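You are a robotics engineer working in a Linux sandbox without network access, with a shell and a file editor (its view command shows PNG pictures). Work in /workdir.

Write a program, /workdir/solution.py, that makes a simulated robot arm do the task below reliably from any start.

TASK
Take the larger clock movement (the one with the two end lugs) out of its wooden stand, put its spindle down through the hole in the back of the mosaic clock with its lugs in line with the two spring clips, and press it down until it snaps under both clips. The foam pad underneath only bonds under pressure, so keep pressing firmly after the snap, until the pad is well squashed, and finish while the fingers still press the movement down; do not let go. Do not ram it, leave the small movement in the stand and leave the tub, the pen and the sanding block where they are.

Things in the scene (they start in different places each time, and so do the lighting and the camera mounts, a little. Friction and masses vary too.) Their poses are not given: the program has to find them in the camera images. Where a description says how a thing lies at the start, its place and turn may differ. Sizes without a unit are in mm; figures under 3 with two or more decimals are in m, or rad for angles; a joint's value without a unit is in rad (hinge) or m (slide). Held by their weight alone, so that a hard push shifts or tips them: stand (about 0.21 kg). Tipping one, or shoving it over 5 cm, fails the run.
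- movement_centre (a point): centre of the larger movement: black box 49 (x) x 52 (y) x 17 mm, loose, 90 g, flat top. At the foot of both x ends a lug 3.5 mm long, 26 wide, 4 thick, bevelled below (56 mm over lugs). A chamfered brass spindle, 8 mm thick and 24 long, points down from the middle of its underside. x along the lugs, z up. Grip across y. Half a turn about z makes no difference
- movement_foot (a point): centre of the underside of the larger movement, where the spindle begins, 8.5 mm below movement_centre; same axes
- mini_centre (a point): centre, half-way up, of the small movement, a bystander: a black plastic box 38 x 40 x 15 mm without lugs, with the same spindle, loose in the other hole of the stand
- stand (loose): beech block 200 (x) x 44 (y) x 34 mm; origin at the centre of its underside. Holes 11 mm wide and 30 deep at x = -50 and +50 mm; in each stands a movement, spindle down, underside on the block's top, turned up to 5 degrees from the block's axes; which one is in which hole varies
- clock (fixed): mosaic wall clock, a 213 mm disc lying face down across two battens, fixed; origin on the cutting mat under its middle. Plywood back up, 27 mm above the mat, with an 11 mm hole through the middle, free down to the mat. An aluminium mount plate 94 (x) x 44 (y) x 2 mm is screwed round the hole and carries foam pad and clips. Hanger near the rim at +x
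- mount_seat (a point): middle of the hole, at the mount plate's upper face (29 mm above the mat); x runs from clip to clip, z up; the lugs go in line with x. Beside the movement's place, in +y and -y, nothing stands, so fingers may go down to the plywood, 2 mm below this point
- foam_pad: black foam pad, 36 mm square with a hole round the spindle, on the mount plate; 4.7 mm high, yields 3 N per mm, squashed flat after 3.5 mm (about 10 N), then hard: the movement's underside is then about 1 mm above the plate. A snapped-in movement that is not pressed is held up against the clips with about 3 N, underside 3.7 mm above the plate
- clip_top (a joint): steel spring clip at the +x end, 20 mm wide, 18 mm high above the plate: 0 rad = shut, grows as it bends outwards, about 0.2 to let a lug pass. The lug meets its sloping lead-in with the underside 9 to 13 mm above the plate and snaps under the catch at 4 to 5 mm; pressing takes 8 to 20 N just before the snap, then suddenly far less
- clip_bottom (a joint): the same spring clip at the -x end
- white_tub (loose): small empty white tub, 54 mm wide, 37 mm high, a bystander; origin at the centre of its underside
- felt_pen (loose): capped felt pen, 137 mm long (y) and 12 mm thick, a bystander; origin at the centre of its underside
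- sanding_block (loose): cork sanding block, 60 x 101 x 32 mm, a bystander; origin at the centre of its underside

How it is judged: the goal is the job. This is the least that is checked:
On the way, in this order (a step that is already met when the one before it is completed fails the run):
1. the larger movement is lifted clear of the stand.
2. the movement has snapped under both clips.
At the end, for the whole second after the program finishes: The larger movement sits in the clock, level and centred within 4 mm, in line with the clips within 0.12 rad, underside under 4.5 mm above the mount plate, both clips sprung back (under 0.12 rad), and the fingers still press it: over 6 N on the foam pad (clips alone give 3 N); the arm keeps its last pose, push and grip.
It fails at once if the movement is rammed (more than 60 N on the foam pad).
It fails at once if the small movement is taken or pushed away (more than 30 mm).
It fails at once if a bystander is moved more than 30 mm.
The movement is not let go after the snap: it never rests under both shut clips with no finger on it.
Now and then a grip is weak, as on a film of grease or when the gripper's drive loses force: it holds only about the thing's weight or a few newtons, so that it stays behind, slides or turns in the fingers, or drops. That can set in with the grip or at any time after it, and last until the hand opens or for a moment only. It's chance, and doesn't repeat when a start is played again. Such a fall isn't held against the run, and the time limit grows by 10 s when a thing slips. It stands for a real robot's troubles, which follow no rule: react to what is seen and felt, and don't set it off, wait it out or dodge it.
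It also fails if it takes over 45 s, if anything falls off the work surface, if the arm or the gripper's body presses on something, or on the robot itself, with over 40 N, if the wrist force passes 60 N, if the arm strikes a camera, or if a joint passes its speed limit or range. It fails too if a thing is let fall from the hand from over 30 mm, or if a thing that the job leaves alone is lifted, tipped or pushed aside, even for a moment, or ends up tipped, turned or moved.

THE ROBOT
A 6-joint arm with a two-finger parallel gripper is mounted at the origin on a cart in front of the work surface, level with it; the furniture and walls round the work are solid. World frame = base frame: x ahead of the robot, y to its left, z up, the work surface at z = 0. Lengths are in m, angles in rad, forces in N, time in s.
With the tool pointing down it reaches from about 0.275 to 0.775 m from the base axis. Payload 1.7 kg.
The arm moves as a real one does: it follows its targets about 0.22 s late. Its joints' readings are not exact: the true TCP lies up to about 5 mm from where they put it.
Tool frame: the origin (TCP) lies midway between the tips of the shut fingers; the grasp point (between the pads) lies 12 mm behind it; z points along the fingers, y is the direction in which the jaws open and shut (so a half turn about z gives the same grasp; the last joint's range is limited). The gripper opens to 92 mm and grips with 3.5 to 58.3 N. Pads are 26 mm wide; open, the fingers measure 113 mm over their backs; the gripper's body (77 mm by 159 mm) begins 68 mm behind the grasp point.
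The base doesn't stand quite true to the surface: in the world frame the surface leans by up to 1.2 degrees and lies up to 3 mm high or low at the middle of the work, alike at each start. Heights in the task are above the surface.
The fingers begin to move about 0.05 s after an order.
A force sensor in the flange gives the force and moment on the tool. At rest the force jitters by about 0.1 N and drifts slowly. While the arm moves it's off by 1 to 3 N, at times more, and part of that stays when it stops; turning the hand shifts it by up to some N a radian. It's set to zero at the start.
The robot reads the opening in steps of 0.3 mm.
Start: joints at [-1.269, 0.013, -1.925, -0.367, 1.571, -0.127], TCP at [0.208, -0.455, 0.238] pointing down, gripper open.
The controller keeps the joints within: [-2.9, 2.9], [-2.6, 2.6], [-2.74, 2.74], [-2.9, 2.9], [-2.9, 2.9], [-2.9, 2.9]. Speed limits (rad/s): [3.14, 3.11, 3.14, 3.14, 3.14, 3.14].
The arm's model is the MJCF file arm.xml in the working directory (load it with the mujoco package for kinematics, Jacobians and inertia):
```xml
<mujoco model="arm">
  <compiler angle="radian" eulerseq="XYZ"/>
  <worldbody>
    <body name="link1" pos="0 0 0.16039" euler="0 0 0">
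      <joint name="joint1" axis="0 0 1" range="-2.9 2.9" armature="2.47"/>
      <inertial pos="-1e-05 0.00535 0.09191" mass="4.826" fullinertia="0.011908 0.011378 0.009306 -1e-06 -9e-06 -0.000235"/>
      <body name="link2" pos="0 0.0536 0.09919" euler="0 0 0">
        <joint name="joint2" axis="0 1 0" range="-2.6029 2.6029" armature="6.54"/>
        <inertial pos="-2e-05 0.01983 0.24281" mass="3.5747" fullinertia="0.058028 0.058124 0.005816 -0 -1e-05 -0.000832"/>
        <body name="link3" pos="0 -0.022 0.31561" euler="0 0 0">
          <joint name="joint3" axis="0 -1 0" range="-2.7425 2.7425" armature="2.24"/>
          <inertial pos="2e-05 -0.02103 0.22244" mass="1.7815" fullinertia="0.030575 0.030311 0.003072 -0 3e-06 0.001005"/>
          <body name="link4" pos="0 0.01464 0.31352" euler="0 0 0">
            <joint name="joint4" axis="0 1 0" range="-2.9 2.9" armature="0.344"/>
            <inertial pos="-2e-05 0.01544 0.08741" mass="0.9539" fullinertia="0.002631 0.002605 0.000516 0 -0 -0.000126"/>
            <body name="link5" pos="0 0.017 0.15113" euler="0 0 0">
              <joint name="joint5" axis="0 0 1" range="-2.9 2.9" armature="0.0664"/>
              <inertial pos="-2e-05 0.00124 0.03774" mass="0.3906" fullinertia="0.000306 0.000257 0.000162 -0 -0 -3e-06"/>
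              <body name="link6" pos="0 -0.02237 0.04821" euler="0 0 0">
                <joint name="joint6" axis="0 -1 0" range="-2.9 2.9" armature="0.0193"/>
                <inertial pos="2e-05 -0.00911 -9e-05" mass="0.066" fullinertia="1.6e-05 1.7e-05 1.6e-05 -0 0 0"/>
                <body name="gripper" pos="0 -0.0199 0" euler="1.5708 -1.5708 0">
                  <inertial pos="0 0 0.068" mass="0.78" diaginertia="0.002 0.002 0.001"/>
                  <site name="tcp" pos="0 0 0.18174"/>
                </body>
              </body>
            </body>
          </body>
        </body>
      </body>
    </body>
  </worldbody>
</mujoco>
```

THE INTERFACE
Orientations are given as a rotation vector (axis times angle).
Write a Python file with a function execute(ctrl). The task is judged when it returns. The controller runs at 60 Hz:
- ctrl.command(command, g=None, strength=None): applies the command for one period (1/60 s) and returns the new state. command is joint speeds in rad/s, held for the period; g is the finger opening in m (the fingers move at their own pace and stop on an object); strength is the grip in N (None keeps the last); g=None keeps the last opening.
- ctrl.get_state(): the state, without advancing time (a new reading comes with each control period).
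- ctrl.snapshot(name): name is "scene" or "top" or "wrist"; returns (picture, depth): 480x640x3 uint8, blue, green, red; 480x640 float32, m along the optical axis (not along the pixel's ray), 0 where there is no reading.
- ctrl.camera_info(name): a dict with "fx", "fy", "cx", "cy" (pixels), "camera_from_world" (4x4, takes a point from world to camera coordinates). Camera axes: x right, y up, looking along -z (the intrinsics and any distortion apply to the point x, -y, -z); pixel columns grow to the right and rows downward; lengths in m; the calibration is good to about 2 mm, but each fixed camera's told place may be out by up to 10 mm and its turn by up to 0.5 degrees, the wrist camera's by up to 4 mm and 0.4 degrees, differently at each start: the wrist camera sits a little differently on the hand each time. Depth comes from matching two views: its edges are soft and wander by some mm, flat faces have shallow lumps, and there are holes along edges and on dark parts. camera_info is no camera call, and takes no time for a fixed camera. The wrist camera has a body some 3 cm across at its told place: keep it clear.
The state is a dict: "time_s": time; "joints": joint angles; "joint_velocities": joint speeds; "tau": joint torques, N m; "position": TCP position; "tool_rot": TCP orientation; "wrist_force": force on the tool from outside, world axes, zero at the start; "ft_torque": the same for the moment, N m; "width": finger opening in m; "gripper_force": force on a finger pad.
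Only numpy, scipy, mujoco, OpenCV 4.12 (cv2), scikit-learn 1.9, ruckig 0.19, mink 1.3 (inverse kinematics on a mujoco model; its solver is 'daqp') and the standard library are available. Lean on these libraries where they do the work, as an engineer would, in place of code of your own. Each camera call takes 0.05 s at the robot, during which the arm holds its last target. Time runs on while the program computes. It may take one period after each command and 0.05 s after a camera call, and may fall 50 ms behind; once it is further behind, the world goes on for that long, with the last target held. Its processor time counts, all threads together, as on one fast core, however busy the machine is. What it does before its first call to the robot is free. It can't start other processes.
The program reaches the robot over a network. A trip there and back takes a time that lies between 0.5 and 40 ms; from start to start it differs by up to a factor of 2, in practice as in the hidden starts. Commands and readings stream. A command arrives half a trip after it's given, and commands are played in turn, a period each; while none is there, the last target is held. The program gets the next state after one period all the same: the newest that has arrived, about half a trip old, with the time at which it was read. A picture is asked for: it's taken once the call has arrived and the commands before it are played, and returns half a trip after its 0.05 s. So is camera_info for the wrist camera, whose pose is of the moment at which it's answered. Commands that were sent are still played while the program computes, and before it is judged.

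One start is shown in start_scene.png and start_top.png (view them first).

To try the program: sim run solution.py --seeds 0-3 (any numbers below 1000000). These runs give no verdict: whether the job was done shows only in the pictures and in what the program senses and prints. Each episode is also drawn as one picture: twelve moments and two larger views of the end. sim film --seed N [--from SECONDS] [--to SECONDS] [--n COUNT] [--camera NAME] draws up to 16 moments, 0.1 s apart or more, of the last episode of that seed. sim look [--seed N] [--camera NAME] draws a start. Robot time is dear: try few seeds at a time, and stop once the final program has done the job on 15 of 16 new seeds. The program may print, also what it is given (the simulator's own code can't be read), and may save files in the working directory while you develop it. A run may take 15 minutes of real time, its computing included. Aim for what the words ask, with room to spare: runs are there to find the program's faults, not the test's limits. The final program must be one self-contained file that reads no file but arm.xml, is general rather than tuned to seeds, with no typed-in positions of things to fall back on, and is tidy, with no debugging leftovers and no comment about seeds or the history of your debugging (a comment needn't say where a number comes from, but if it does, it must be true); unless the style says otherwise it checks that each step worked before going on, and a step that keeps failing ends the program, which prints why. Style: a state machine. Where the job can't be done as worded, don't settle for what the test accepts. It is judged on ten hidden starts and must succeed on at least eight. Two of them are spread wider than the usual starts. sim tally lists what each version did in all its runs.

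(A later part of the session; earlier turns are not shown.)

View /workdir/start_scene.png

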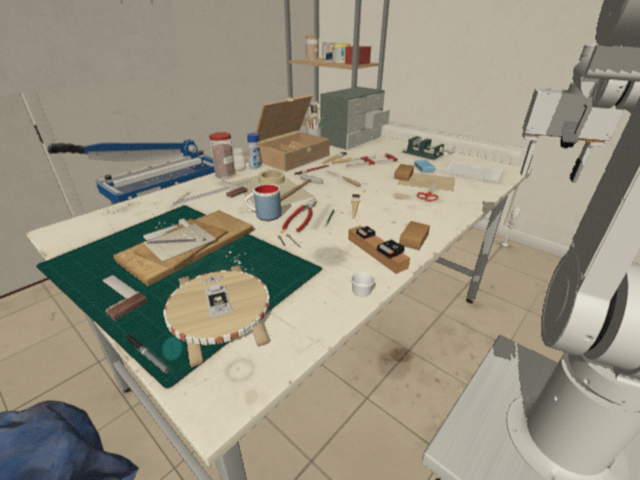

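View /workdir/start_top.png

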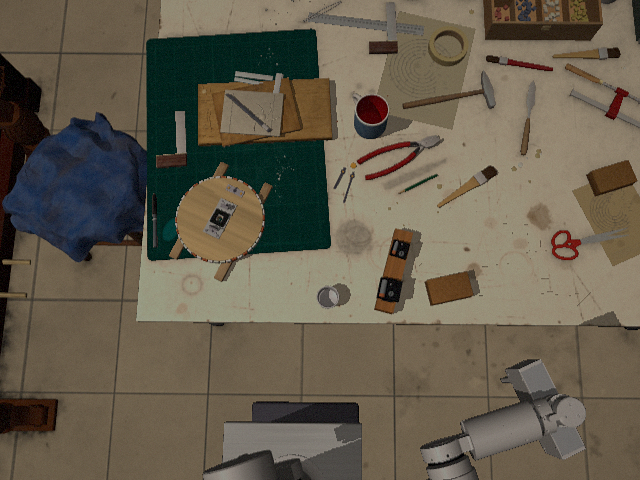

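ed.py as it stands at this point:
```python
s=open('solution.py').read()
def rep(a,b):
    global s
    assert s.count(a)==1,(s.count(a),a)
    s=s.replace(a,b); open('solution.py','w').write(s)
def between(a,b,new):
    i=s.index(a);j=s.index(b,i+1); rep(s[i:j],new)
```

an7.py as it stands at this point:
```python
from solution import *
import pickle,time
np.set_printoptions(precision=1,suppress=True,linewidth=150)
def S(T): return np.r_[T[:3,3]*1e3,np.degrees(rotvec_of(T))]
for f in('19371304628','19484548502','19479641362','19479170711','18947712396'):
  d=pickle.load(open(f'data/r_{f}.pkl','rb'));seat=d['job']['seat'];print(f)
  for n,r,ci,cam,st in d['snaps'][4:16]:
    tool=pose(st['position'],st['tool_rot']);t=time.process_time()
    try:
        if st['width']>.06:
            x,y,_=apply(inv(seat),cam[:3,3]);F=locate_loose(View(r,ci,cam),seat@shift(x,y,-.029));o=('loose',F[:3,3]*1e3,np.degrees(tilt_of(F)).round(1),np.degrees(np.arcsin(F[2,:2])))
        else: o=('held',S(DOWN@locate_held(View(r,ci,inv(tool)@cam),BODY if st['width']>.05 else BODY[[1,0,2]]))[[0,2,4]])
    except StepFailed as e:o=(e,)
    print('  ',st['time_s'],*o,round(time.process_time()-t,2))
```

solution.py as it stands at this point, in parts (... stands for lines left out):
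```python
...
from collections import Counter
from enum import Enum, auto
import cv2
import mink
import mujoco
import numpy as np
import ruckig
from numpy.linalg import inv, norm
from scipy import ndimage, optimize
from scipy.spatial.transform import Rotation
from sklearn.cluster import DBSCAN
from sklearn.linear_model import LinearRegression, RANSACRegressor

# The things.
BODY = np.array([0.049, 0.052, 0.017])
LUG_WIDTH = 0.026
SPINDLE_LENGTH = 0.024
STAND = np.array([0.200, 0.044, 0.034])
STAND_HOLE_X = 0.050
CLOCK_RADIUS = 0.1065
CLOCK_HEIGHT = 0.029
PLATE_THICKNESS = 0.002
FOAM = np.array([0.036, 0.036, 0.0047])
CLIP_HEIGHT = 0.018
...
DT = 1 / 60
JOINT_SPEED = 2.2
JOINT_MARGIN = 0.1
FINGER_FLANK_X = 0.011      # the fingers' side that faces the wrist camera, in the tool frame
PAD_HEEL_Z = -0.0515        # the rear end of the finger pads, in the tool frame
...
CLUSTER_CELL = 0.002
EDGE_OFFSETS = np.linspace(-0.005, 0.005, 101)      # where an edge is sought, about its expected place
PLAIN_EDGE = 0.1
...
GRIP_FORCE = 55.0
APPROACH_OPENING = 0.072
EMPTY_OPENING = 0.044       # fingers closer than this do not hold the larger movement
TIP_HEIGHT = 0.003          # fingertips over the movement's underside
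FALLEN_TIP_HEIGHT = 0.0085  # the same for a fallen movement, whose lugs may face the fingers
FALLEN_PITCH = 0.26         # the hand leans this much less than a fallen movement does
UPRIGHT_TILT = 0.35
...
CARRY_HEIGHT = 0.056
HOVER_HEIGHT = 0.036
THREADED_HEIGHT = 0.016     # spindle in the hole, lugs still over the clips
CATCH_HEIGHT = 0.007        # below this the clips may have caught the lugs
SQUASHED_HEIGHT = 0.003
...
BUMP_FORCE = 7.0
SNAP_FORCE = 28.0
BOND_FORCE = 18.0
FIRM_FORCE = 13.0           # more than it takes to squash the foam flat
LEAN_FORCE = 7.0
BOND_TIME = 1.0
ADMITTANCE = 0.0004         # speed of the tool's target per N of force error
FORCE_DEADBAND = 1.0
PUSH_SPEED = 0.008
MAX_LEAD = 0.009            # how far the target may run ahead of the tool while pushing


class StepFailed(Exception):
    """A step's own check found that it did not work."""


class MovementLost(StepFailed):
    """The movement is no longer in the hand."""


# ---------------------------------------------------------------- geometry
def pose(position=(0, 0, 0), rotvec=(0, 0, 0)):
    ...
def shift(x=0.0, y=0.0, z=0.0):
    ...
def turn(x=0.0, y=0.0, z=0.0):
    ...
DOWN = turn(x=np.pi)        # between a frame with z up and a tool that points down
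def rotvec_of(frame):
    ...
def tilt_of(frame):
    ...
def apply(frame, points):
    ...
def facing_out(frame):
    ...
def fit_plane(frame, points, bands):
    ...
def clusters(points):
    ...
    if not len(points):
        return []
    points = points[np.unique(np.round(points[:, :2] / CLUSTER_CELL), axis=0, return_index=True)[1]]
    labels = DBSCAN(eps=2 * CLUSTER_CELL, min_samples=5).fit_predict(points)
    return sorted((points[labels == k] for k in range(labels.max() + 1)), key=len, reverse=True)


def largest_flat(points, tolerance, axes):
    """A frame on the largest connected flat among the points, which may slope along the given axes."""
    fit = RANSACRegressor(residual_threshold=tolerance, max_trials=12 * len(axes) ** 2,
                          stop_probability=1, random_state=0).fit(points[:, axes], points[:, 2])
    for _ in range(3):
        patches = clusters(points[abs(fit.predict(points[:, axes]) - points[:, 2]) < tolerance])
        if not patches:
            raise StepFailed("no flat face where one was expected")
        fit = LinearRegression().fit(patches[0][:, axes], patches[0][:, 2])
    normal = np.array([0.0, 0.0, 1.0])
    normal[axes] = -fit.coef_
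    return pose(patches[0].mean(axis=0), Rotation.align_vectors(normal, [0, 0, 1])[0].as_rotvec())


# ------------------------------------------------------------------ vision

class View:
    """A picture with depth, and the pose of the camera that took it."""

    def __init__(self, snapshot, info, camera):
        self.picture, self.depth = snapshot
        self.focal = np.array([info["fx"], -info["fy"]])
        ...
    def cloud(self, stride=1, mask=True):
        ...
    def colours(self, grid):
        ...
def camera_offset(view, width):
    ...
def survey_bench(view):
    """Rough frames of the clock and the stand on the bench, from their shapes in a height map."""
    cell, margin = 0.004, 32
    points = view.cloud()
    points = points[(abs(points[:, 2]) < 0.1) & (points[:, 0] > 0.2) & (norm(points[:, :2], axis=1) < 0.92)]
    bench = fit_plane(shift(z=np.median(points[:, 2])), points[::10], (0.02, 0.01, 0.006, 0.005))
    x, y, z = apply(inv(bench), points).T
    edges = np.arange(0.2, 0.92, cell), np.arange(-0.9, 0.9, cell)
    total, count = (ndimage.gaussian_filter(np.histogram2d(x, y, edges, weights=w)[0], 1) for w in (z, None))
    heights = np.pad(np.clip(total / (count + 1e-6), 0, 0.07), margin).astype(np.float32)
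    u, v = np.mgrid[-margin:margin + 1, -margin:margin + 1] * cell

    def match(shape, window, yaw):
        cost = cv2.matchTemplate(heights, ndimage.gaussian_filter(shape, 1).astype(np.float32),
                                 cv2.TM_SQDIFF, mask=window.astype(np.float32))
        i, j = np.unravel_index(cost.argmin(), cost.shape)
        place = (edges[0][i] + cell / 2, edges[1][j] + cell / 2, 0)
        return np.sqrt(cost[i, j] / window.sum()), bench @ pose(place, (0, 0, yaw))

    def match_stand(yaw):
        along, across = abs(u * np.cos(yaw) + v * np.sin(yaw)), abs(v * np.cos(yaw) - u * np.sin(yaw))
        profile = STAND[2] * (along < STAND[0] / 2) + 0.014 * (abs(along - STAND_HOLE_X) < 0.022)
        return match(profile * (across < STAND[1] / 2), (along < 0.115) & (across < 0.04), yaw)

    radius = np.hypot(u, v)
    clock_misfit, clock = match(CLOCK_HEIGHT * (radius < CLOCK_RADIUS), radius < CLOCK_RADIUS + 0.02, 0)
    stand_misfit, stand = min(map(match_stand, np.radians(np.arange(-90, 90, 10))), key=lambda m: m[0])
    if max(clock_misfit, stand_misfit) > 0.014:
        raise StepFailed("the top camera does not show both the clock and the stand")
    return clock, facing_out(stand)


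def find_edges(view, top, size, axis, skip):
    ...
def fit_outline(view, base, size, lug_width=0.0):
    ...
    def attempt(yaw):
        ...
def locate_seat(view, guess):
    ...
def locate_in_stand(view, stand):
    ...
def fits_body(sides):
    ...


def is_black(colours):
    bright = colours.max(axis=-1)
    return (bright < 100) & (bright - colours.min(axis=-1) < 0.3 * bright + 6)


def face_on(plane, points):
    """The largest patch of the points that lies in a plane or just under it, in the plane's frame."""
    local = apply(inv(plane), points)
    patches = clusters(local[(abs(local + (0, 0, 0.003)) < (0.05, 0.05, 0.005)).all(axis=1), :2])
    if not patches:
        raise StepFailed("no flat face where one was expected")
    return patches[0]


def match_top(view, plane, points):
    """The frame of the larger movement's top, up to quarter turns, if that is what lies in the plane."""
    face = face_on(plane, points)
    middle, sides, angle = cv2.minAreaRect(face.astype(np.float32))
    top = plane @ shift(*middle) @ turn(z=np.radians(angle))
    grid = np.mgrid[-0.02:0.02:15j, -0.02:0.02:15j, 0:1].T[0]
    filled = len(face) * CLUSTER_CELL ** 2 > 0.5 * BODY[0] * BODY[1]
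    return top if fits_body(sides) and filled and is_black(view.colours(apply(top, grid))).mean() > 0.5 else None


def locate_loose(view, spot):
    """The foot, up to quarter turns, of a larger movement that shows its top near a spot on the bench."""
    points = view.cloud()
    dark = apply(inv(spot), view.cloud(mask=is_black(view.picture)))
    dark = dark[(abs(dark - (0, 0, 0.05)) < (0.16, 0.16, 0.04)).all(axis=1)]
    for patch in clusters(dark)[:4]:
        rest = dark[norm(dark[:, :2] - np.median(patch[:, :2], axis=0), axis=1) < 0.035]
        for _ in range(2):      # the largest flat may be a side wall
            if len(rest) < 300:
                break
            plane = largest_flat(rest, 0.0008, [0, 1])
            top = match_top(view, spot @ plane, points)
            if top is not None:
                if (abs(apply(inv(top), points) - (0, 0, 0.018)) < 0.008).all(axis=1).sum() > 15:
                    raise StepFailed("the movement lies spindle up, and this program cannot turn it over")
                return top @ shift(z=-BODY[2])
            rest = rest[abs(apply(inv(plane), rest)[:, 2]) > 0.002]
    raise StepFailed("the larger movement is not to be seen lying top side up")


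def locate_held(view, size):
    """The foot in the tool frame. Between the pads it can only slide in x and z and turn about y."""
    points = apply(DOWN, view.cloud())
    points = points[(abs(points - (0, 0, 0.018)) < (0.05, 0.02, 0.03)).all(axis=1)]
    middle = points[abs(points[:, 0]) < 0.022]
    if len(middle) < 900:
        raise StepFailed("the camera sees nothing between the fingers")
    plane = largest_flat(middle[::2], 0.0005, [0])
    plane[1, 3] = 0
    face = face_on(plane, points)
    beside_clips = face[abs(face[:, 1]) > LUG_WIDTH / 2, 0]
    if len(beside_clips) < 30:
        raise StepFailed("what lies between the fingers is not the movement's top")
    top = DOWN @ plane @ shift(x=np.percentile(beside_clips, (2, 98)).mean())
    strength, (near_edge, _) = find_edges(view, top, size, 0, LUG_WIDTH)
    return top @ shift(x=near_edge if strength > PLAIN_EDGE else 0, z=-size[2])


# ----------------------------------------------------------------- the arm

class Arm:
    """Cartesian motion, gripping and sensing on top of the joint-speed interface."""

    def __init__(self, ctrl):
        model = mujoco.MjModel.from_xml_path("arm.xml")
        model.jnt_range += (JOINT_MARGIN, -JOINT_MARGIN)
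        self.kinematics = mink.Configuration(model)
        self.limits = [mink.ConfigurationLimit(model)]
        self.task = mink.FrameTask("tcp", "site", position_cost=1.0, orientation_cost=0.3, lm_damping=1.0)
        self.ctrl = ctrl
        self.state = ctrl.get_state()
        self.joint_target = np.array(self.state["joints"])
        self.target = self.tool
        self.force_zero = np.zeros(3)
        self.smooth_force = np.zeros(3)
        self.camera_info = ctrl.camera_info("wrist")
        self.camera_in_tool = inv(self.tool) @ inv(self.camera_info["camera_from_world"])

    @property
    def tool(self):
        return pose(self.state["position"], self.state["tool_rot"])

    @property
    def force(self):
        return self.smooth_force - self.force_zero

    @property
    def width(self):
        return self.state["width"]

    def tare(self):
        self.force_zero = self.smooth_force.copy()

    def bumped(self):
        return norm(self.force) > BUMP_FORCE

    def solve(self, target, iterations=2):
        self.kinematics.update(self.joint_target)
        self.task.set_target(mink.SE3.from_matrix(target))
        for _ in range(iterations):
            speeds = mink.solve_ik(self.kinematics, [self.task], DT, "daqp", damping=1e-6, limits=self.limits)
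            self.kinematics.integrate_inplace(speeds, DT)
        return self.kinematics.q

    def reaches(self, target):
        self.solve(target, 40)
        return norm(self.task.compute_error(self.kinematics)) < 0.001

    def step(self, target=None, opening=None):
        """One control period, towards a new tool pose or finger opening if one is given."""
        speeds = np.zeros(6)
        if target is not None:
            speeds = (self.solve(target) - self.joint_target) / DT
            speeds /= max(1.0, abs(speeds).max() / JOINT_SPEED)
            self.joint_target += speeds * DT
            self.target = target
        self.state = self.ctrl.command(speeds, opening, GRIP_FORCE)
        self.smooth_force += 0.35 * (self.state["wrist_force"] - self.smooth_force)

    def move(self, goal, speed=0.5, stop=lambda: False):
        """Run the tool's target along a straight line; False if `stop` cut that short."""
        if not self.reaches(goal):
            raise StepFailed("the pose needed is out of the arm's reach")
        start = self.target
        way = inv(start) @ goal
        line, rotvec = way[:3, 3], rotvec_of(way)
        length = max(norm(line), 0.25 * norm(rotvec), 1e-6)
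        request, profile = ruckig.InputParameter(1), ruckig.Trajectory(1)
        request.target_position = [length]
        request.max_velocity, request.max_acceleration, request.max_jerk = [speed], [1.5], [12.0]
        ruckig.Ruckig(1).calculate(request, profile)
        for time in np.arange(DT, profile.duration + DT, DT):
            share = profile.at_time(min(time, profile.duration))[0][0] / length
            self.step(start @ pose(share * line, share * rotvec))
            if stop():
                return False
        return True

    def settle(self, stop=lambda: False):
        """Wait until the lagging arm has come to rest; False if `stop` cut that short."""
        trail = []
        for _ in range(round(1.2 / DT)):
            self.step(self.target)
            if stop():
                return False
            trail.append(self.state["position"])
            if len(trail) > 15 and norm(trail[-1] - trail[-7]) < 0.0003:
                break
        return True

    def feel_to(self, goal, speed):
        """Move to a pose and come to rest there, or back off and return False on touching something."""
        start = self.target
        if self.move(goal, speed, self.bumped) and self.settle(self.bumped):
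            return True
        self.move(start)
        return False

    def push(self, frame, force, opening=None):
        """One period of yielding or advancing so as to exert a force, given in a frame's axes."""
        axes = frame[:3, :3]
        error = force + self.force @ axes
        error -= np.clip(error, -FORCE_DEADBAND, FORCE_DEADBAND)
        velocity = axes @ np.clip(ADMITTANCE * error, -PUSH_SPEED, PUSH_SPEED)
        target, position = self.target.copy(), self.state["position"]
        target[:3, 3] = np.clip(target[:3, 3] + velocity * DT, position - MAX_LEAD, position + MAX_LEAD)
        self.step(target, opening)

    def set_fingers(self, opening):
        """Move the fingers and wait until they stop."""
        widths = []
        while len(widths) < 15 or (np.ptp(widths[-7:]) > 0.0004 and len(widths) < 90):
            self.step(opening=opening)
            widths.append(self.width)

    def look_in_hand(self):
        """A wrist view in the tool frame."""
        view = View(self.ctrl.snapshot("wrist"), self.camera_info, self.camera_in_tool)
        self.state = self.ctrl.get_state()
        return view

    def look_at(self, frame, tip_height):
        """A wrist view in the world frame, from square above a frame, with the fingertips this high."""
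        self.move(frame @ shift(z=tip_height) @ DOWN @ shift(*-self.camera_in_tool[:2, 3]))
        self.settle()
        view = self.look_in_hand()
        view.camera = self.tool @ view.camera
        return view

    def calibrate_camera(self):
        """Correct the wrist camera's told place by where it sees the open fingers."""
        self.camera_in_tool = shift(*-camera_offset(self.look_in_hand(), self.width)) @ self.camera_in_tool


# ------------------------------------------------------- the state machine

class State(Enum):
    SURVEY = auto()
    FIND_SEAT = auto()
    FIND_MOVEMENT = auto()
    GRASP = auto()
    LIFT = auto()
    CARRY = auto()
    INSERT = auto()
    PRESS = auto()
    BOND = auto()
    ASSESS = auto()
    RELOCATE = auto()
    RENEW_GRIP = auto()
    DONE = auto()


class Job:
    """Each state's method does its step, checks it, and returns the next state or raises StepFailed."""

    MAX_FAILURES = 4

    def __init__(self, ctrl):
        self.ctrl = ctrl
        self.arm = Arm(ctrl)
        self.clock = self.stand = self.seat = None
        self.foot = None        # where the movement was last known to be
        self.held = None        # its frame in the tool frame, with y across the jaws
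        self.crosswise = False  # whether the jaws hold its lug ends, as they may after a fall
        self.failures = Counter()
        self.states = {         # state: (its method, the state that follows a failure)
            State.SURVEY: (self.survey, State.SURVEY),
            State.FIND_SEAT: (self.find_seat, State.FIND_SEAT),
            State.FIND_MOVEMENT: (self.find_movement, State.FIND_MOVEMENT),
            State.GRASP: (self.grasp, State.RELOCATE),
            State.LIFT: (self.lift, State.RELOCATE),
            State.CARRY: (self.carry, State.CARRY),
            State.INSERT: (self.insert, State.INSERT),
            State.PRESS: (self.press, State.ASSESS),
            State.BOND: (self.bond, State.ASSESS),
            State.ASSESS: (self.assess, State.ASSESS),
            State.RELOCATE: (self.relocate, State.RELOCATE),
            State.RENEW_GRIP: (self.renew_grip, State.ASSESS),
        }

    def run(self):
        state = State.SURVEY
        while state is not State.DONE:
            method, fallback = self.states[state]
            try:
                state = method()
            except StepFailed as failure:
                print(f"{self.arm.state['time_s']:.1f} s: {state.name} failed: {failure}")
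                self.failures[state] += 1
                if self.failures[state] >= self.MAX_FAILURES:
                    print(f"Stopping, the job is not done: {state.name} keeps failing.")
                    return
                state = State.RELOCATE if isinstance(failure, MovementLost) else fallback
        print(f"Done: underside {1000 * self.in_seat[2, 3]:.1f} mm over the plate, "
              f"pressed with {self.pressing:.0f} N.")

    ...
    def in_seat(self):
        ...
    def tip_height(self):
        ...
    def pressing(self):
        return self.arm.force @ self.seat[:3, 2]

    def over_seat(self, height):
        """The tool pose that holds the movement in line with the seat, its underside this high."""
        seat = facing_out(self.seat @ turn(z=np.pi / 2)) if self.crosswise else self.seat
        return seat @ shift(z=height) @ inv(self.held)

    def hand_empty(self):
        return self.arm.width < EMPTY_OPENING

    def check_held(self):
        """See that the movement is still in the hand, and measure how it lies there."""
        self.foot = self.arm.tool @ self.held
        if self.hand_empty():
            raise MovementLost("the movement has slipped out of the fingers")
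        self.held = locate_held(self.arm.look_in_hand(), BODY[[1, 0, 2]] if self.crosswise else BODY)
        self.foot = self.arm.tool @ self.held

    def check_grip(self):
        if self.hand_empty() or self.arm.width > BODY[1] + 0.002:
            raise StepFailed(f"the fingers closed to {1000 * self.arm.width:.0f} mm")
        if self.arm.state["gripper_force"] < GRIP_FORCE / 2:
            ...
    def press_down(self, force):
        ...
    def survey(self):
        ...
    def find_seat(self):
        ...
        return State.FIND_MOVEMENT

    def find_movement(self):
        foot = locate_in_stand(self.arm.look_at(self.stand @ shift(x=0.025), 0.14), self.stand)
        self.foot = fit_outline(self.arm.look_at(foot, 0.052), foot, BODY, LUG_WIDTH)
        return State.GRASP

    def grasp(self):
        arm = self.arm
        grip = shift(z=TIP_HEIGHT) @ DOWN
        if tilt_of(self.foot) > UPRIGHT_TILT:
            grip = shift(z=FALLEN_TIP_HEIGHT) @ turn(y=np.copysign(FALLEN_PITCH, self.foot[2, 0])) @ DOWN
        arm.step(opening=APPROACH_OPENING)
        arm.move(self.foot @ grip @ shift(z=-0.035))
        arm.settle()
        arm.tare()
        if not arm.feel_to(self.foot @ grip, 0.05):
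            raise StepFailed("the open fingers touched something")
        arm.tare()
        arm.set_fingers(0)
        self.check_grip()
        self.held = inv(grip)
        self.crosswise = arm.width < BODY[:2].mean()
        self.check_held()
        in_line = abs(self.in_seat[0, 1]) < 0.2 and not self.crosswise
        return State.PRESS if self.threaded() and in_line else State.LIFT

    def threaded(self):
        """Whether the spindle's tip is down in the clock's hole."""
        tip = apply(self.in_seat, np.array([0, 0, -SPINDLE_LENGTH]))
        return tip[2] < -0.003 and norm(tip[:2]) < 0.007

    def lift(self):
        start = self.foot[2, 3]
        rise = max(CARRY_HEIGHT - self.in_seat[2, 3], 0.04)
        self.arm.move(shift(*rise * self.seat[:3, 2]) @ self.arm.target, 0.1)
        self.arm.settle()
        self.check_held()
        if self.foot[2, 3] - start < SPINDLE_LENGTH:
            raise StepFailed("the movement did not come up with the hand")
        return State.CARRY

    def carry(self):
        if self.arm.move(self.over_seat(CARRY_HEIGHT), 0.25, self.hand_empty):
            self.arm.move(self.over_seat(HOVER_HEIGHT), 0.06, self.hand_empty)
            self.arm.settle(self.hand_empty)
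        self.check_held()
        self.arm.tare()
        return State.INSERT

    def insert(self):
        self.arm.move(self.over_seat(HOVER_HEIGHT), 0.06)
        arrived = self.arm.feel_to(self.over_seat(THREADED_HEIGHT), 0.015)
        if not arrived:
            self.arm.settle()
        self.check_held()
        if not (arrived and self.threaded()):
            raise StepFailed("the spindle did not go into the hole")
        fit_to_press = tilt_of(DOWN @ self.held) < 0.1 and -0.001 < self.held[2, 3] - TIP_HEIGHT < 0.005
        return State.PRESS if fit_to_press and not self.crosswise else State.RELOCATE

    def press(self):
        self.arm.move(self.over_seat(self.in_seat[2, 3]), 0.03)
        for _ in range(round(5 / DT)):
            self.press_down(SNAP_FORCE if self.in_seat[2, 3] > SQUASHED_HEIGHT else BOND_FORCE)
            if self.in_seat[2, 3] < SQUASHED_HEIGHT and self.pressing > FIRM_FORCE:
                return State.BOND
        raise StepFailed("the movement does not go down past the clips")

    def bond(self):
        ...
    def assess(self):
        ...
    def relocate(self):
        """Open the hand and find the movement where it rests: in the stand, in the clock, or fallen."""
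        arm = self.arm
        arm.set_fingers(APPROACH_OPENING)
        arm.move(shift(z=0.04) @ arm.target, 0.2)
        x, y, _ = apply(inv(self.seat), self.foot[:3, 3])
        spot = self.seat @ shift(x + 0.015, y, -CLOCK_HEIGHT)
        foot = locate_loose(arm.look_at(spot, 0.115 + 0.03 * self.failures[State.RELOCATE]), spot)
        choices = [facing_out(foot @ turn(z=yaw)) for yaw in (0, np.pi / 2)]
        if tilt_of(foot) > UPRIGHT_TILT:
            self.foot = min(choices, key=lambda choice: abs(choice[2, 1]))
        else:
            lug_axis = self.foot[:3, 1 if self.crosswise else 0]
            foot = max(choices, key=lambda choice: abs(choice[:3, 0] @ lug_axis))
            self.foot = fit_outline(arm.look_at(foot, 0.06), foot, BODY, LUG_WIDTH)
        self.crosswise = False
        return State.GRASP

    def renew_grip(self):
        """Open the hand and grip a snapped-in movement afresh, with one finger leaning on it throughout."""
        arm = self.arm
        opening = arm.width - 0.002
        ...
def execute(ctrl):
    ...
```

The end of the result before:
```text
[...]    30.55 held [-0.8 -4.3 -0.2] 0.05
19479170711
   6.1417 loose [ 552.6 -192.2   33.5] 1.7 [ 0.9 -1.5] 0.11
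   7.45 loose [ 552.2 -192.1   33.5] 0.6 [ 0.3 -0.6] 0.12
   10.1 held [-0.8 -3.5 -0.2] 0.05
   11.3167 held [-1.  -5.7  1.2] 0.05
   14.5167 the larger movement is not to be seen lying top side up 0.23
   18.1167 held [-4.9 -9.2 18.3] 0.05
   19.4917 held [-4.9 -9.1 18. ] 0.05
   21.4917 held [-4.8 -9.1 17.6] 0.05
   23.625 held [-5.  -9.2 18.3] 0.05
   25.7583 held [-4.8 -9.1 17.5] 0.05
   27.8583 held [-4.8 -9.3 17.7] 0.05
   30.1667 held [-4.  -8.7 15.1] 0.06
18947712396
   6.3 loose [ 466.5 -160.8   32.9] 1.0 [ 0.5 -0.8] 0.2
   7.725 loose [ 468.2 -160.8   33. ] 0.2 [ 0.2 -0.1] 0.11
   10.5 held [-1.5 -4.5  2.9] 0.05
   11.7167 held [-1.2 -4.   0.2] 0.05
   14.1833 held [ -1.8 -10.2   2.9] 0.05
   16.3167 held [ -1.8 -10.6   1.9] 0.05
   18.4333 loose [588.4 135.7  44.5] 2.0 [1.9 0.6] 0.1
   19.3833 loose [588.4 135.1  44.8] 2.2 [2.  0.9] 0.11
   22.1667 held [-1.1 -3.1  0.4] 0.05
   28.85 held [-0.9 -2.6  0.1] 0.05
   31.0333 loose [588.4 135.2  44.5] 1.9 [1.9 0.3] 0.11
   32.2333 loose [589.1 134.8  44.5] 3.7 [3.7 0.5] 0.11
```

```bash
cd /workdir; cat > an8.py <<'E'
from solution import *
import pickle
rows=[]
def sc(P,a,b,col):
    c=np.zeros((400,400,3),'u1');u=(P[:,a]*4500+200).astype(int).clip(0,399);v=(200-P[:,b]*4500).astype(int).clip(0,399)
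    c[v,u]=cv2.applyColorMap(np.clip(P[:,col]*4000+128,0,255).astype('u1'),cv2.COLORMAP_TURBO)[:,0];return cv2.dilate(c,np.ones((2,2)))
for f,t,F in(('19484548502',14.9,[504.5,-87,17.2,-5.6,-44.5,-9.5]),('19479641362',14.79,[595.4,-32.1,23.6,-32,-36.5,-78.4]),('19479170711',14.52,[597.3,-51.7,23.2,-29.1,36.8,73.1]),('19479170711',21.49,None),('19479641362',18.49,None)):
    d=pickle.load(open(f'data/r_{f}.pkl','rb'))
    n,r,ci,cam,st=min(d['snaps'],key=lambda s:abs(s[4]['time_s']-t))
    T=pose(np.array(F[:3])/1e3,np.radians(F[3:]))@shift(z=.017) if F else pose(st['position'],st['tool_rot'])@DOWN
    P=apply(inv(T),View(r,ci,cam).cloud());P=P[(abs(P)<.044).all(1)];Q=P[abs(P[:,1])<.02]
    l=apply(inv(cam),T[:3,3]);u=int(ci['cx']-ci['fx']*l[0]/l[2]);v=int(ci['cy']+ci['fy']*l[1]/l[2])
    h=cv2.applyColorMap(np.clip((r[1]+l[2])*4000+128,0,255).astype('u1'),cv2.COLORMAP_TURBO);h[r[1]==0]=0
    rows.append(np.hstack([cv2.resize(a[v-70:v+70,u-70:u+70],(400,400)) for a in(r[0],h)]+[sc(P[P[:,2]>-.008],0,1,2),sc(Q,0,2,1)]))
cv2.imwrite('m.png',np.vstack(rows))
E
python3 an8.py
```

View /workdir/m.png

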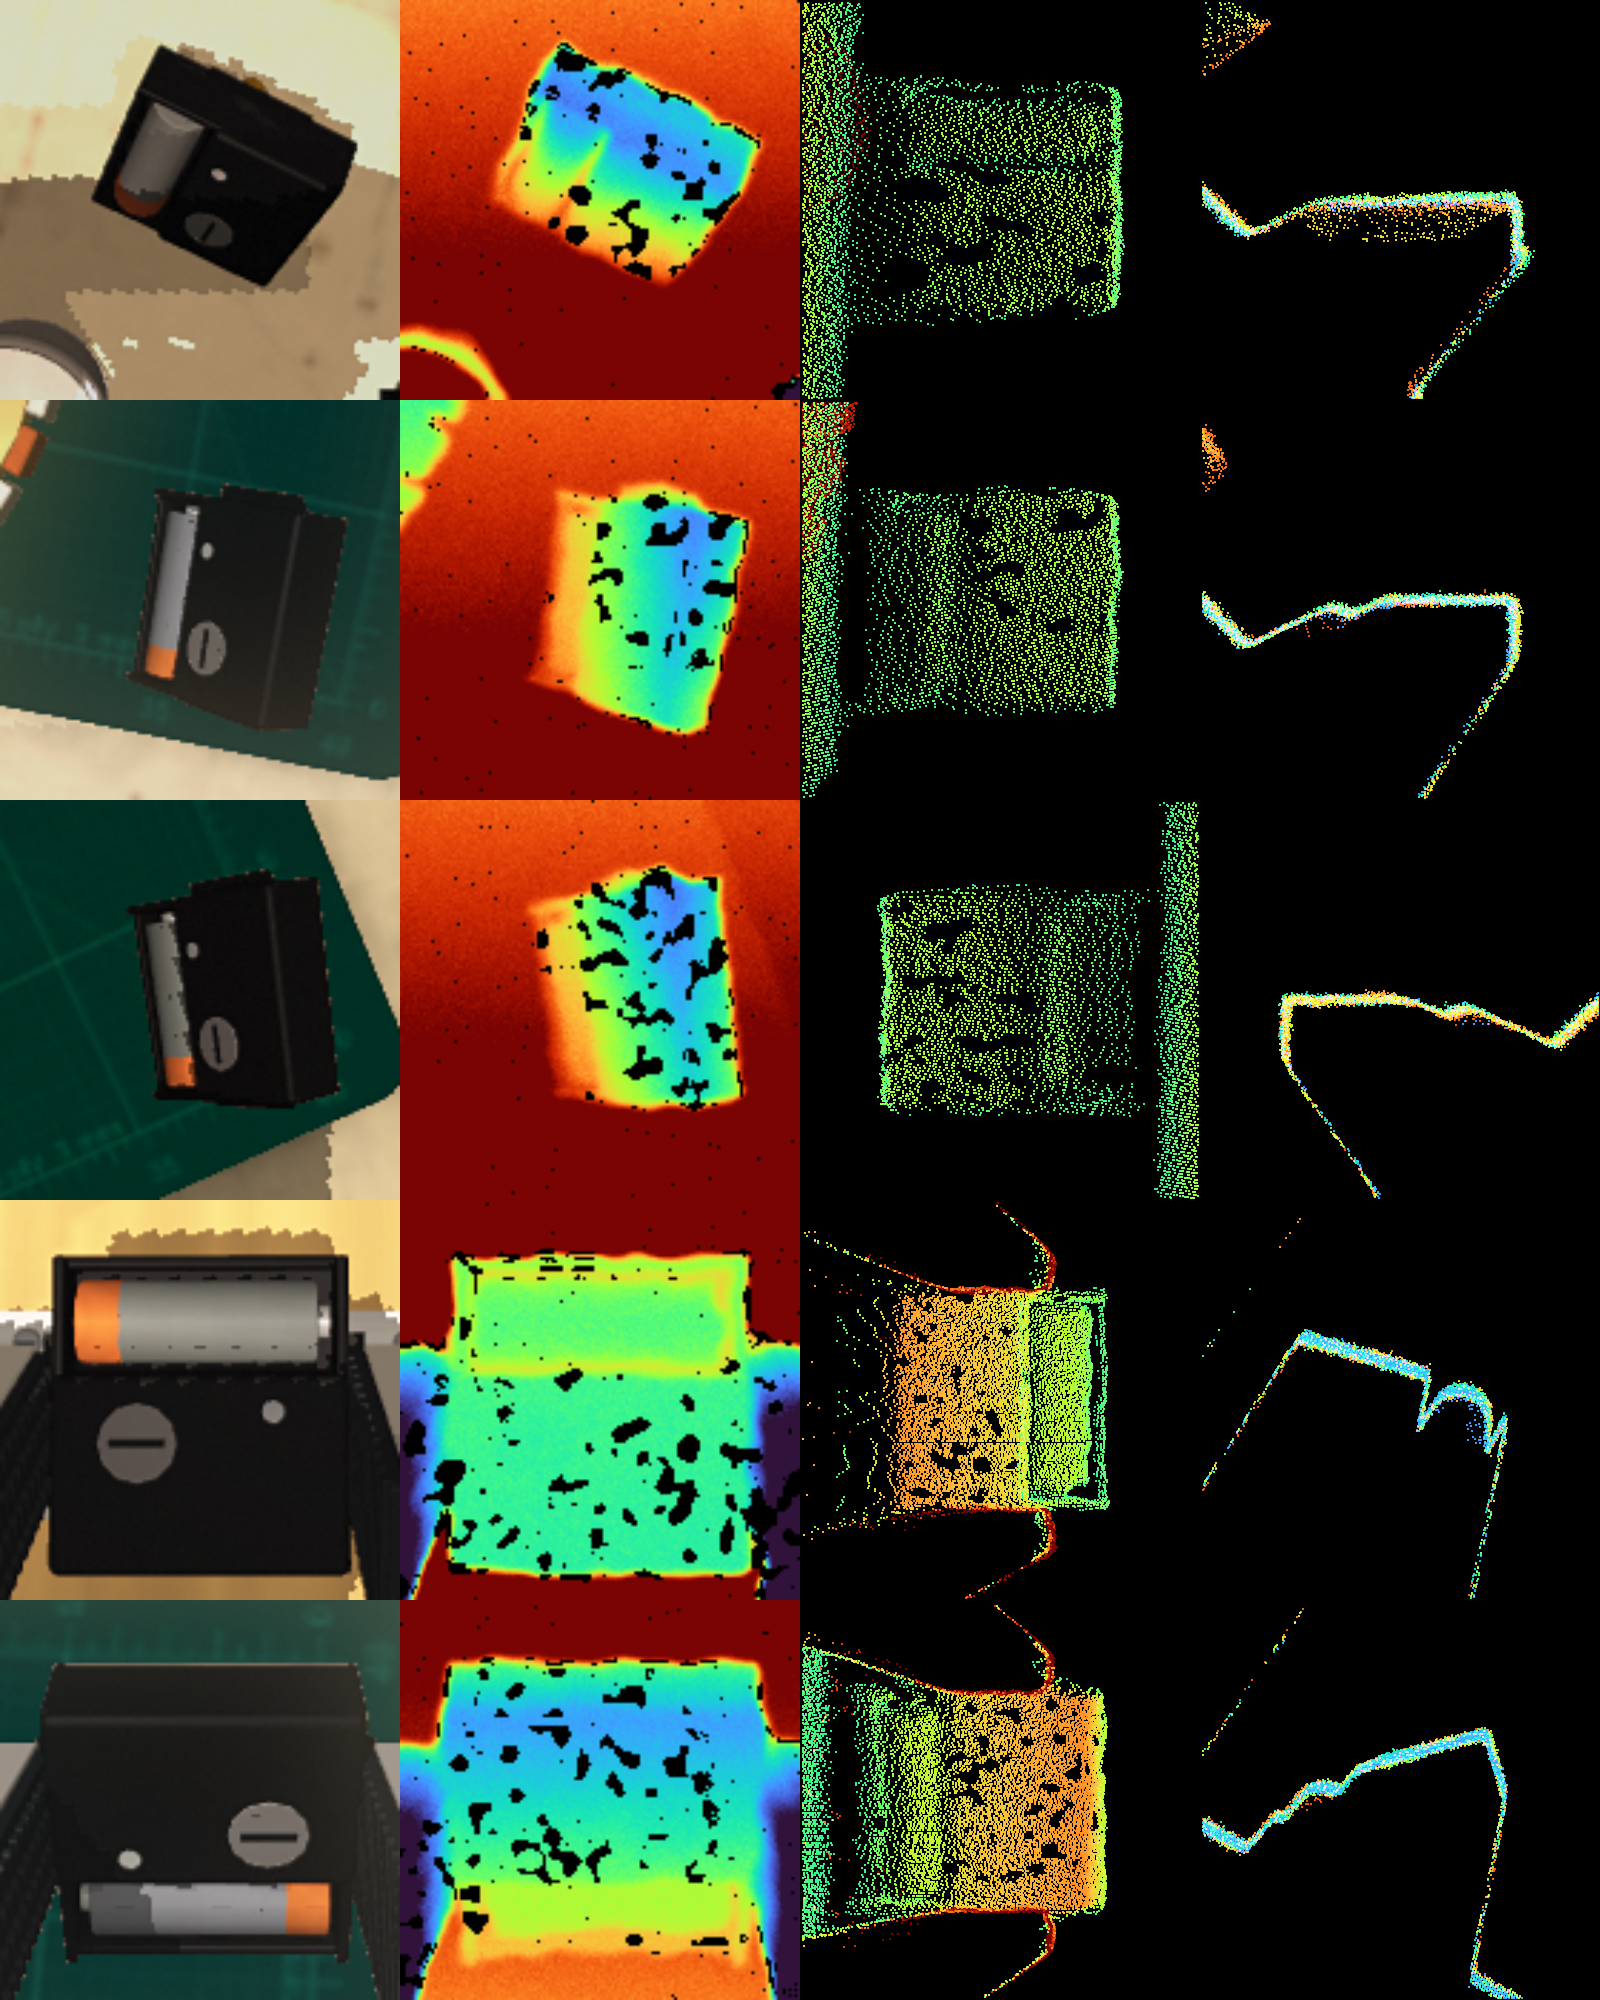

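```bash
cd /workdir; python3 - <<'E'
from ed import *
between("def largest_flat","\n# ------------------------------------------------------------------ vision",'''def largest_flat(points, tolerance, axes):
    """A frame on the plane that holds most of the points, which may slope along the given axes."""
    centre = np.median(points, axis=0)
    places, heights = (points - centre)[:, axes], points[:, 2]
    rough = RANSACRegressor(residual_threshold=tolerance, max_trials=20 * len(axes), stop_probability=1,
                            random_state=0).fit(places, heights).estimator_
    fine = optimize.least_squares(lambda p: places @ p[:-1] + p[-1] - heights, [*rough.coef_, rough.intercept_],
                                  loss="arctan", f_scale=tolerance, x_scale="jac", max_nfev=20).x
    normal = np.array([0.0, 0.0, 1.0])
    normal[axes] = -fine[:-1]
    return pose((*centre[:2], fine[-1]), Rotation.align_vectors(normal, [0, 0, 1])[0].as_rotvec())

''')
rep("import LinearRegression, RANSACRegressor","import RANSACRegressor")
rep('''    points = view.cloud()
    dark = apply(inv(spot), view.cloud(mask=is_black(view.picture)))
    dark = dark[(abs(dark - (0, 0, 0.05)) < (0.16, 0.16, 0.04)).all(axis=1)]
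''','''    silhouettes = ndimage.binary_fill_holes(ndimage.binary_closing(is_black(view.picture), iterations=3))
    dark = apply(inv(spot), view.cloud(mask=silhouettes))
    dark = dark[(abs(dark - (0, 0, 0.048)) < (0.16, 0.16, 0.045)).all(axis=1)]
''')
rep("match_top(view, spot @ plane, points)","match_top(view, spot @ plane, apply(spot, dark))")
rep("(abs(apply(inv(top), points) - (0, 0, 0.018))","(abs(apply(inv(top), view.cloud()) - (0, 0, 0.018))")
rep("abs(local + (0, 0, 0.003)) < (0.05, 0.05, 0.005)","abs(local + (0, 0, 0.003)) < (0.05, 0.05, 0.006)")
between("def locate_held","\n# ----------------------------------------------------------------- the arm",'''def locate_held(view, size):
    """The foot in the tool frame. Between the pads it can only slide in x and z and turn about y."""
    points = apply(DOWN, view.cloud())
    points = points[(abs(points - (0, 0, 0.018)) < (0.05, 0.02, 0.03)).all(axis=1)]
    middle = points[abs(points[:, 0]) < 0.02]
    if len(middle) < 900:
        raise StepFailed("the camera sees nothing between the fingers")
    plane = largest_flat(middle[::3], 0.0006, [0])
    plane[1, 3] = 0
    x, y, z = apply(inv(plane), points).T
    beside_clips = (abs(x) < 0.034) & (abs(y) > LUG_WIDTH / 2) & (abs(z + 0.001) < 0.003)
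    if beside_clips.sum() < 100:
        raise StepFailed("what lies between the fingers is not the movement's top")
    top = DOWN @ plane @ shift(x=np.percentile(x[beside_clips], (2, 98)).mean())
    strength, offsets = find_edges(view, top, size, 0, LUG_WIDTH)
    if strength > PLAIN_EDGE:
        # The top's edges dip at the battery bay; the near wall's lower edge, if it shows, is truer.
        wall_shows = apply(inv(top), view.camera[:3, 3])[0] > size[0] / 2 + 0.01
        top = top @ shift(x=offsets[0] if wall_shows else offsets.mean())
    return top @ shift(z=-size[2])

''')
between("def face_on","def locate_loose",'''def match_top(view, plane, points):
    """The frame of the larger movement's top, up to quarter turns, if that is what lies in the plane."""
    local = apply(inv(plane), points)
    faces = clusters(local[(abs(local + (0, 0, 0.003)) < (0.05, 0.05, 0.006)).all(axis=1), :2])
    if not faces:
        return None
    middle, sides, angle = cv2.minAreaRect(faces[0].astype(np.float32))
    top = plane @ shift(*middle) @ turn(z=np.radians(angle))
    grid = np.mgrid[-0.02:0.02:15j, -0.02:0.02:15j, 0:1].T[0]
    black = is_black(view.colours(apply(top, grid))).mean() > 0.5
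    filled = len(faces[0]) * CLUSTER_CELL ** 2 > 0.6 * BODY[0] * BODY[1]
    return top if fits_body(sides) and filled and black else None


''')
# job
rep('''        self.held = locate_held(self.arm.look_in_hand(), BODY[[1, 0, 2]] if self.crosswise else BODY)
''','''        try:
            self.held = locate_held(self.arm.look_in_hand(), BODY[[1, 0, 2]] if self.crosswise else BODY)
        except StepFailed as unseen:
            if self.arm.state["gripper_force"] < GRIP_FORCE / 20:
                raise MovementLost("the movement is neither seen nor felt in the hand") from unseen
            raise
''')
between("    def grasp(self)","    def press(self)",'''    def grasp(self):
        arm, grip = self.arm, grip_on(self.foot)
        arm.step(opening=APPROACH_OPENING)
        arm.move(self.foot @ grip @ shift(z=-0.03))
        arm.settle()
        arm.tare()
        if not arm.feel_to(self.foot @ grip, 0.04):
            raise StepFailed("the open fingers touched something")
        arm.tare()
        arm.set_fingers(0)
        self.check_grip()
        self.held = inv(grip)
        self.crosswise = arm.width < BODY[0] + 0.001
        self.check_held()
        return State.PRESS if self.ready_to_press() else State.LIFT

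    def lift(self):
        arm, start = self.arm, self.arm.target
        rise = max(CARRY_HEIGHT - self.in_seat[2, 3], 0.04) * self.seat[:3, 2]
        if not arm.move(shift(*rise) @ start, 0.1, lambda: norm(arm.force) > 2 * BUMP_FORCE):
            arm.move(start)
            raise StepFailed("the movement is caught on something")
        arm.settle()
        self.check_held()
        return State.CARRY

    def carry(self):
        if self.arm.move(self.over_seat(CARRY_HEIGHT), 0.25, self.hand_empty):
            self.arm.move(self.over_seat(HOVER_HEIGHT), 0.06, self.hand_empty)
            self.arm.settle(self.hand_empty)
        self.check_held()
        self.arm.tare()
        return State.INSERT

    def insert(self):
        aim = shift(x=AIM_OFFSETS[self.failures[State.INSERT]])
        self.arm.move(self.over_seat(HOVER_HEIGHT) @ aim, 0.06)
        arrived = self.arm.feel_to(self.over_seat(THREADED_HEIGHT) @ aim, 0.015)
        if not arrived:
            self.arm.settle()
        self.check_held()
        if not (arrived and self.threaded()):
            raise StepFailed("the spindle did not go into the hole")
        # With a poor grip, the movement is set down on the clips' lead-ins and gripped afresh.
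        return State.PRESS if self.ready_to_press() else State.RELOCATE

''')
rep('''    def hand_empty(self):''','''    def threaded(self):
        """Whether the spindle's tip is down in the clock's hole."""
        tip = apply(self.in_seat, np.array([0, 0, -SPINDLE_LENGTH]))
        return tip[2] < -0.003 and norm(tip[:2]) < 0.007

    def ready_to_press(self):
        """Whether the movement is in the hole, in line with the clips, and gripped square and deep."""
        in_line = abs(self.in_seat[0, 1]) < 0.2 and not self.crosswise
        well_held = tilt_of(DOWN @ self.held) < 0.1 and -0.005 < self.held[2, 3] - TIP_HEIGHT < 0.005
        return self.threaded() and in_line and well_held

    def hand_empty(self):''')
rep('''        self.arm.move(self.over_seat(self.in_seat[2, 3]), 0.03)
''','''        self.arm.move(self.over_seat(self.in_seat[2, 3]), 0.03)
        self.arm.settle()
''')
between("        foot = locate_loose(arm.look_at(spot","        self.crosswise = False\n        return State.GRASP",'''        lug_axis = self.foot[:3, 1 if self.crosswise else 0]
        view = arm.look_at(spot, 0.115 + 0.02 * self.failures[State.RELOCATE])
        foot = turned_for_grip(locate_loose(view, spot), lug_axis)
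        if tilt_of(foot) > UPRIGHT_TILT:
            view = arm.look_from(foot @ grip_on(foot) @ shift(z=-0.08))
        else:
            view = arm.look_at(foot, 0.06)
        foot = turned_for_grip(locate_loose(view, spot), lug_axis)
        self.foot = fit_outline(view, foot, BODY, LUG_WIDTH)
''')
between("    def look_at(self","    def calibrate_camera",'''    def look_from(self, tool):
        """A wrist view in the world frame, taken at rest at a tool pose."""
        self.move(tool)
        self.settle()
        view = self.look_in_hand()
        view.camera = self.tool @ view.camera
        return view

    def look_at(self, frame, tip_height):
        """A wrist view from square above a frame, with the fingertips this high over it."""
        return self.look_from(frame @ shift(z=tip_height) @ DOWN @ shift(*-self.camera_in_tool[:2, 3]))

''')
rep('''class State(Enum):''','''def turned_for_grip(foot, lug_axis):
    """The foot's quarter turn with y level if it has fallen over, else with x along its lugs."""
    choices = [facing_out(foot @ turn(z=yaw)) for yaw in (0, np.pi / 2)]
    if tilt_of(foot) > UPRIGHT_TILT:
        return min(choices, key=lambda choice: abs(choice[2, 1]))
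    return max(choices, key=lambda choice: abs(choice[:3, 0] @ lug_axis))


def grip_on(foot):
    """The tool's pose in the foot's frame for gripping across its y."""
    if tilt_of(foot) > UPRIGHT_TILT:
        return shift(z=FALLEN_TIP_HEIGHT) @ turn(y=np.copysign(FALLEN_PITCH, foot[2, 0])) @ DOWN
    return shift(z=TIP_HEIGHT) @ DOWN


class State(Enum):''')
rep("    MAX_FAILURES = 4\n\n","")
rep("self.MAX_FAILURES","MAX_FAILURES")
rep("\n\nclass StepFailed","""
# Retries.
MAX_FAILURES = 5
AIM_OFFSETS = (0, 0.0015, -0.0015, 0.003, -0.003)   # along the pads, where the grip does not centre
\n\nclass StepFailed""")
E
grep -n "held\[2, 3\]" solution.py
OMP_NUM_THREADS=1 OPENBLAS_NUM_THREADS=1 python3 an7.py
```

```text
622:        well_held = tilt_of(DOWN @ self.held) < 0.1 and -0.005 < self.held[2, 3] - TIP_HEIGHT < 0.005
747:        return State.PRESS if self.held[2, 3] > -0.0005 else State.RENEW_GRIP
19371304628
   5.725 loose [ 451.2 -118.8   31.7] 1.9 [ 0.4 -1.9] 0.14
   7.1583 loose [ 453.1 -117.4   31.7] 1.9 [ 0.4 -1.9] 0.12
   9.9167 held [-1.1 -3.   0.3] 0.05
   11.4167 held [-1.  -3.   0.4] 0.05
   14.7167 the movement lies spindle up, and this program cannot turn it over 0.11
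   16.375 the movement lies spindle up, and this program cannot turn it over 0.11
   21.225 the movement lies spindle up, and this program cannot turn it over 0.1
   22.8667 the movement lies spindle up, and this program cannot turn it over 0.11
   27.6833 the movement lies spindle up, and this program cannot turn it over 0.1
   29.35 the movement lies spindle up, and this program cannot turn it over 0.11
   34.1833 the movement lies spindle up, and this program cannot turn it over 0.1
   35.8583 the movement lies spindle up, and this program cannot turn it over 0.1
19484548502
   6.35 loose [ 473.3 -220.3   32.9] 2.5 [-2.5 -0.3] 0.1
   7.6 loose [ 474.3 -219.    32.6] 2.2 [-2.2 -0.3] 0.11
   10.4 held [-0.8 -4.2  0.7] 0.04
   11.65 held [-0.8 -4.2  0.5] 0.05
   14.9 loose [505.2 -87.4  17.7] 45.7 [ -1.8 -45.6] 0.1
   20.5667 loose [505.3 -87.3  17.8] 45.5 [ -1.2 -45.4] 0.1
   23.925 held [  1.6  -9.4 -16.3] 0.05
   25.4167 held [  1.7  -9.4 -16.3] 0.05
   27.9167 held [  1.8  -9.5 -16.8] 0.05
   29.9 held [  2.   -9.4 -16.4] 0.05
   32.0917 loose [591.9 202.3  43.8] 3.6 [ 2.6 -2.4] 0.1
   32.925 loose [595.  203.6  43.9] 3.4 [-2.2 -2.5] 0.1
19479641362
   6.1833 loose [ 566.1 -168.9   34.1] 2.5 [-2.3 -0.9] 0.15
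   7.55 loose [ 566.2 -167.5   34. ] 2.3 [-2.2 -0.6] 0.13
   10.3167 held [-0.6 -4.1  0.5] 0.04
   11.5417 held [-0.5 -4.1  0.5] 0.04
   14.7917 loose [594.9 -31.4  22.2] 46.2 [-46.1  -1. ] 0.1
   18.4917 held [  4.9  -6.7 -16.1] 0.04
   19.8917 held [  2.9  -7.3 -16.6] 0.05
   21.9583 held [  2.2  -7.6 -16.7] 0.04
   23.9083 held [  1.6  -7.9 -17.1] 0.04
   26.725 loose [637.3 134.1  44.8] 2.9 [-2.6  1.2] 0.1
   27.7917 loose [637.6 134.1  44.8] 3.0 [-2.7  1.4] 0.1
   30.55 held [-0.9 -4.3 -0.2] 0.04
19479170711
   6.1417 loose [ 552.  -192.    33.3] 2.1 [ 0.4 -2.1] 0.1
   7.45 loose [ 552.1 -191.9   33.3] 2.3 [ 0.6 -2.2] 0.11
   10.1 held [-0.8 -3.7  0.2] 0.04
   11.3167 held [-1.1 -5.7  1.5] 0.05
   14.5167 loose [597.7 -51.4  21.9] 46.1 [  0.3 -46.1] 0.1
   18.1167 held [-4.5 -9.4 19.3] 0.05
   19.4917 held [-4.5 -9.3 19.3] 0.05
   21.4917 held [-4.5 -9.3 19.2] 0.05
   23.625 held [-4.6 -9.4 19.3] 0.05
   25.7583 held [-4.5 -9.3 19.4] 0.05
   27.8583 held [-4.5 -9.3 19.3] 0.07
   30.1667 held [-4.6 -9.4 19.3] 0.05
18947712396
   6.3 loose [ 466.9 -161.8   32.8] 2.4 [ 0.4 -2.3] 0.11
   7.725 loose [ 468.2 -161.    32.5] 2.2 [ 0.4 -2.2] 0.1
   10.5 held [-1.2 -4.1  0.7] 0.04
   11.7167 held [-1.3 -4.1  0.5] 0.04
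   14.1833 held [ -1.8 -10.3   2.8] 0.04
   16.3167 held [ -1.7 -10.2   2.9] 0.04
   18.4333 loose [588.5 135.2  44.2] 2.7 [ 1.9 -1.9] 0.1
   19.3833 loose [588.9 134.7  44.3] 2.9 [ 1.8 -2.3] 0.11
   22.1667 held [-0.9 -2.7  0.3] 0.04
   28.85 held [-1.1 -2.8  0.7] 0.06
   31.0333 loose [585.9 135.8  44. ] 3.1 [-2.  -2.4] 0.12
   32.2333 loose [589.1 134.4  43.9] 3.3 [-2.2 -2.4] 0.1
```

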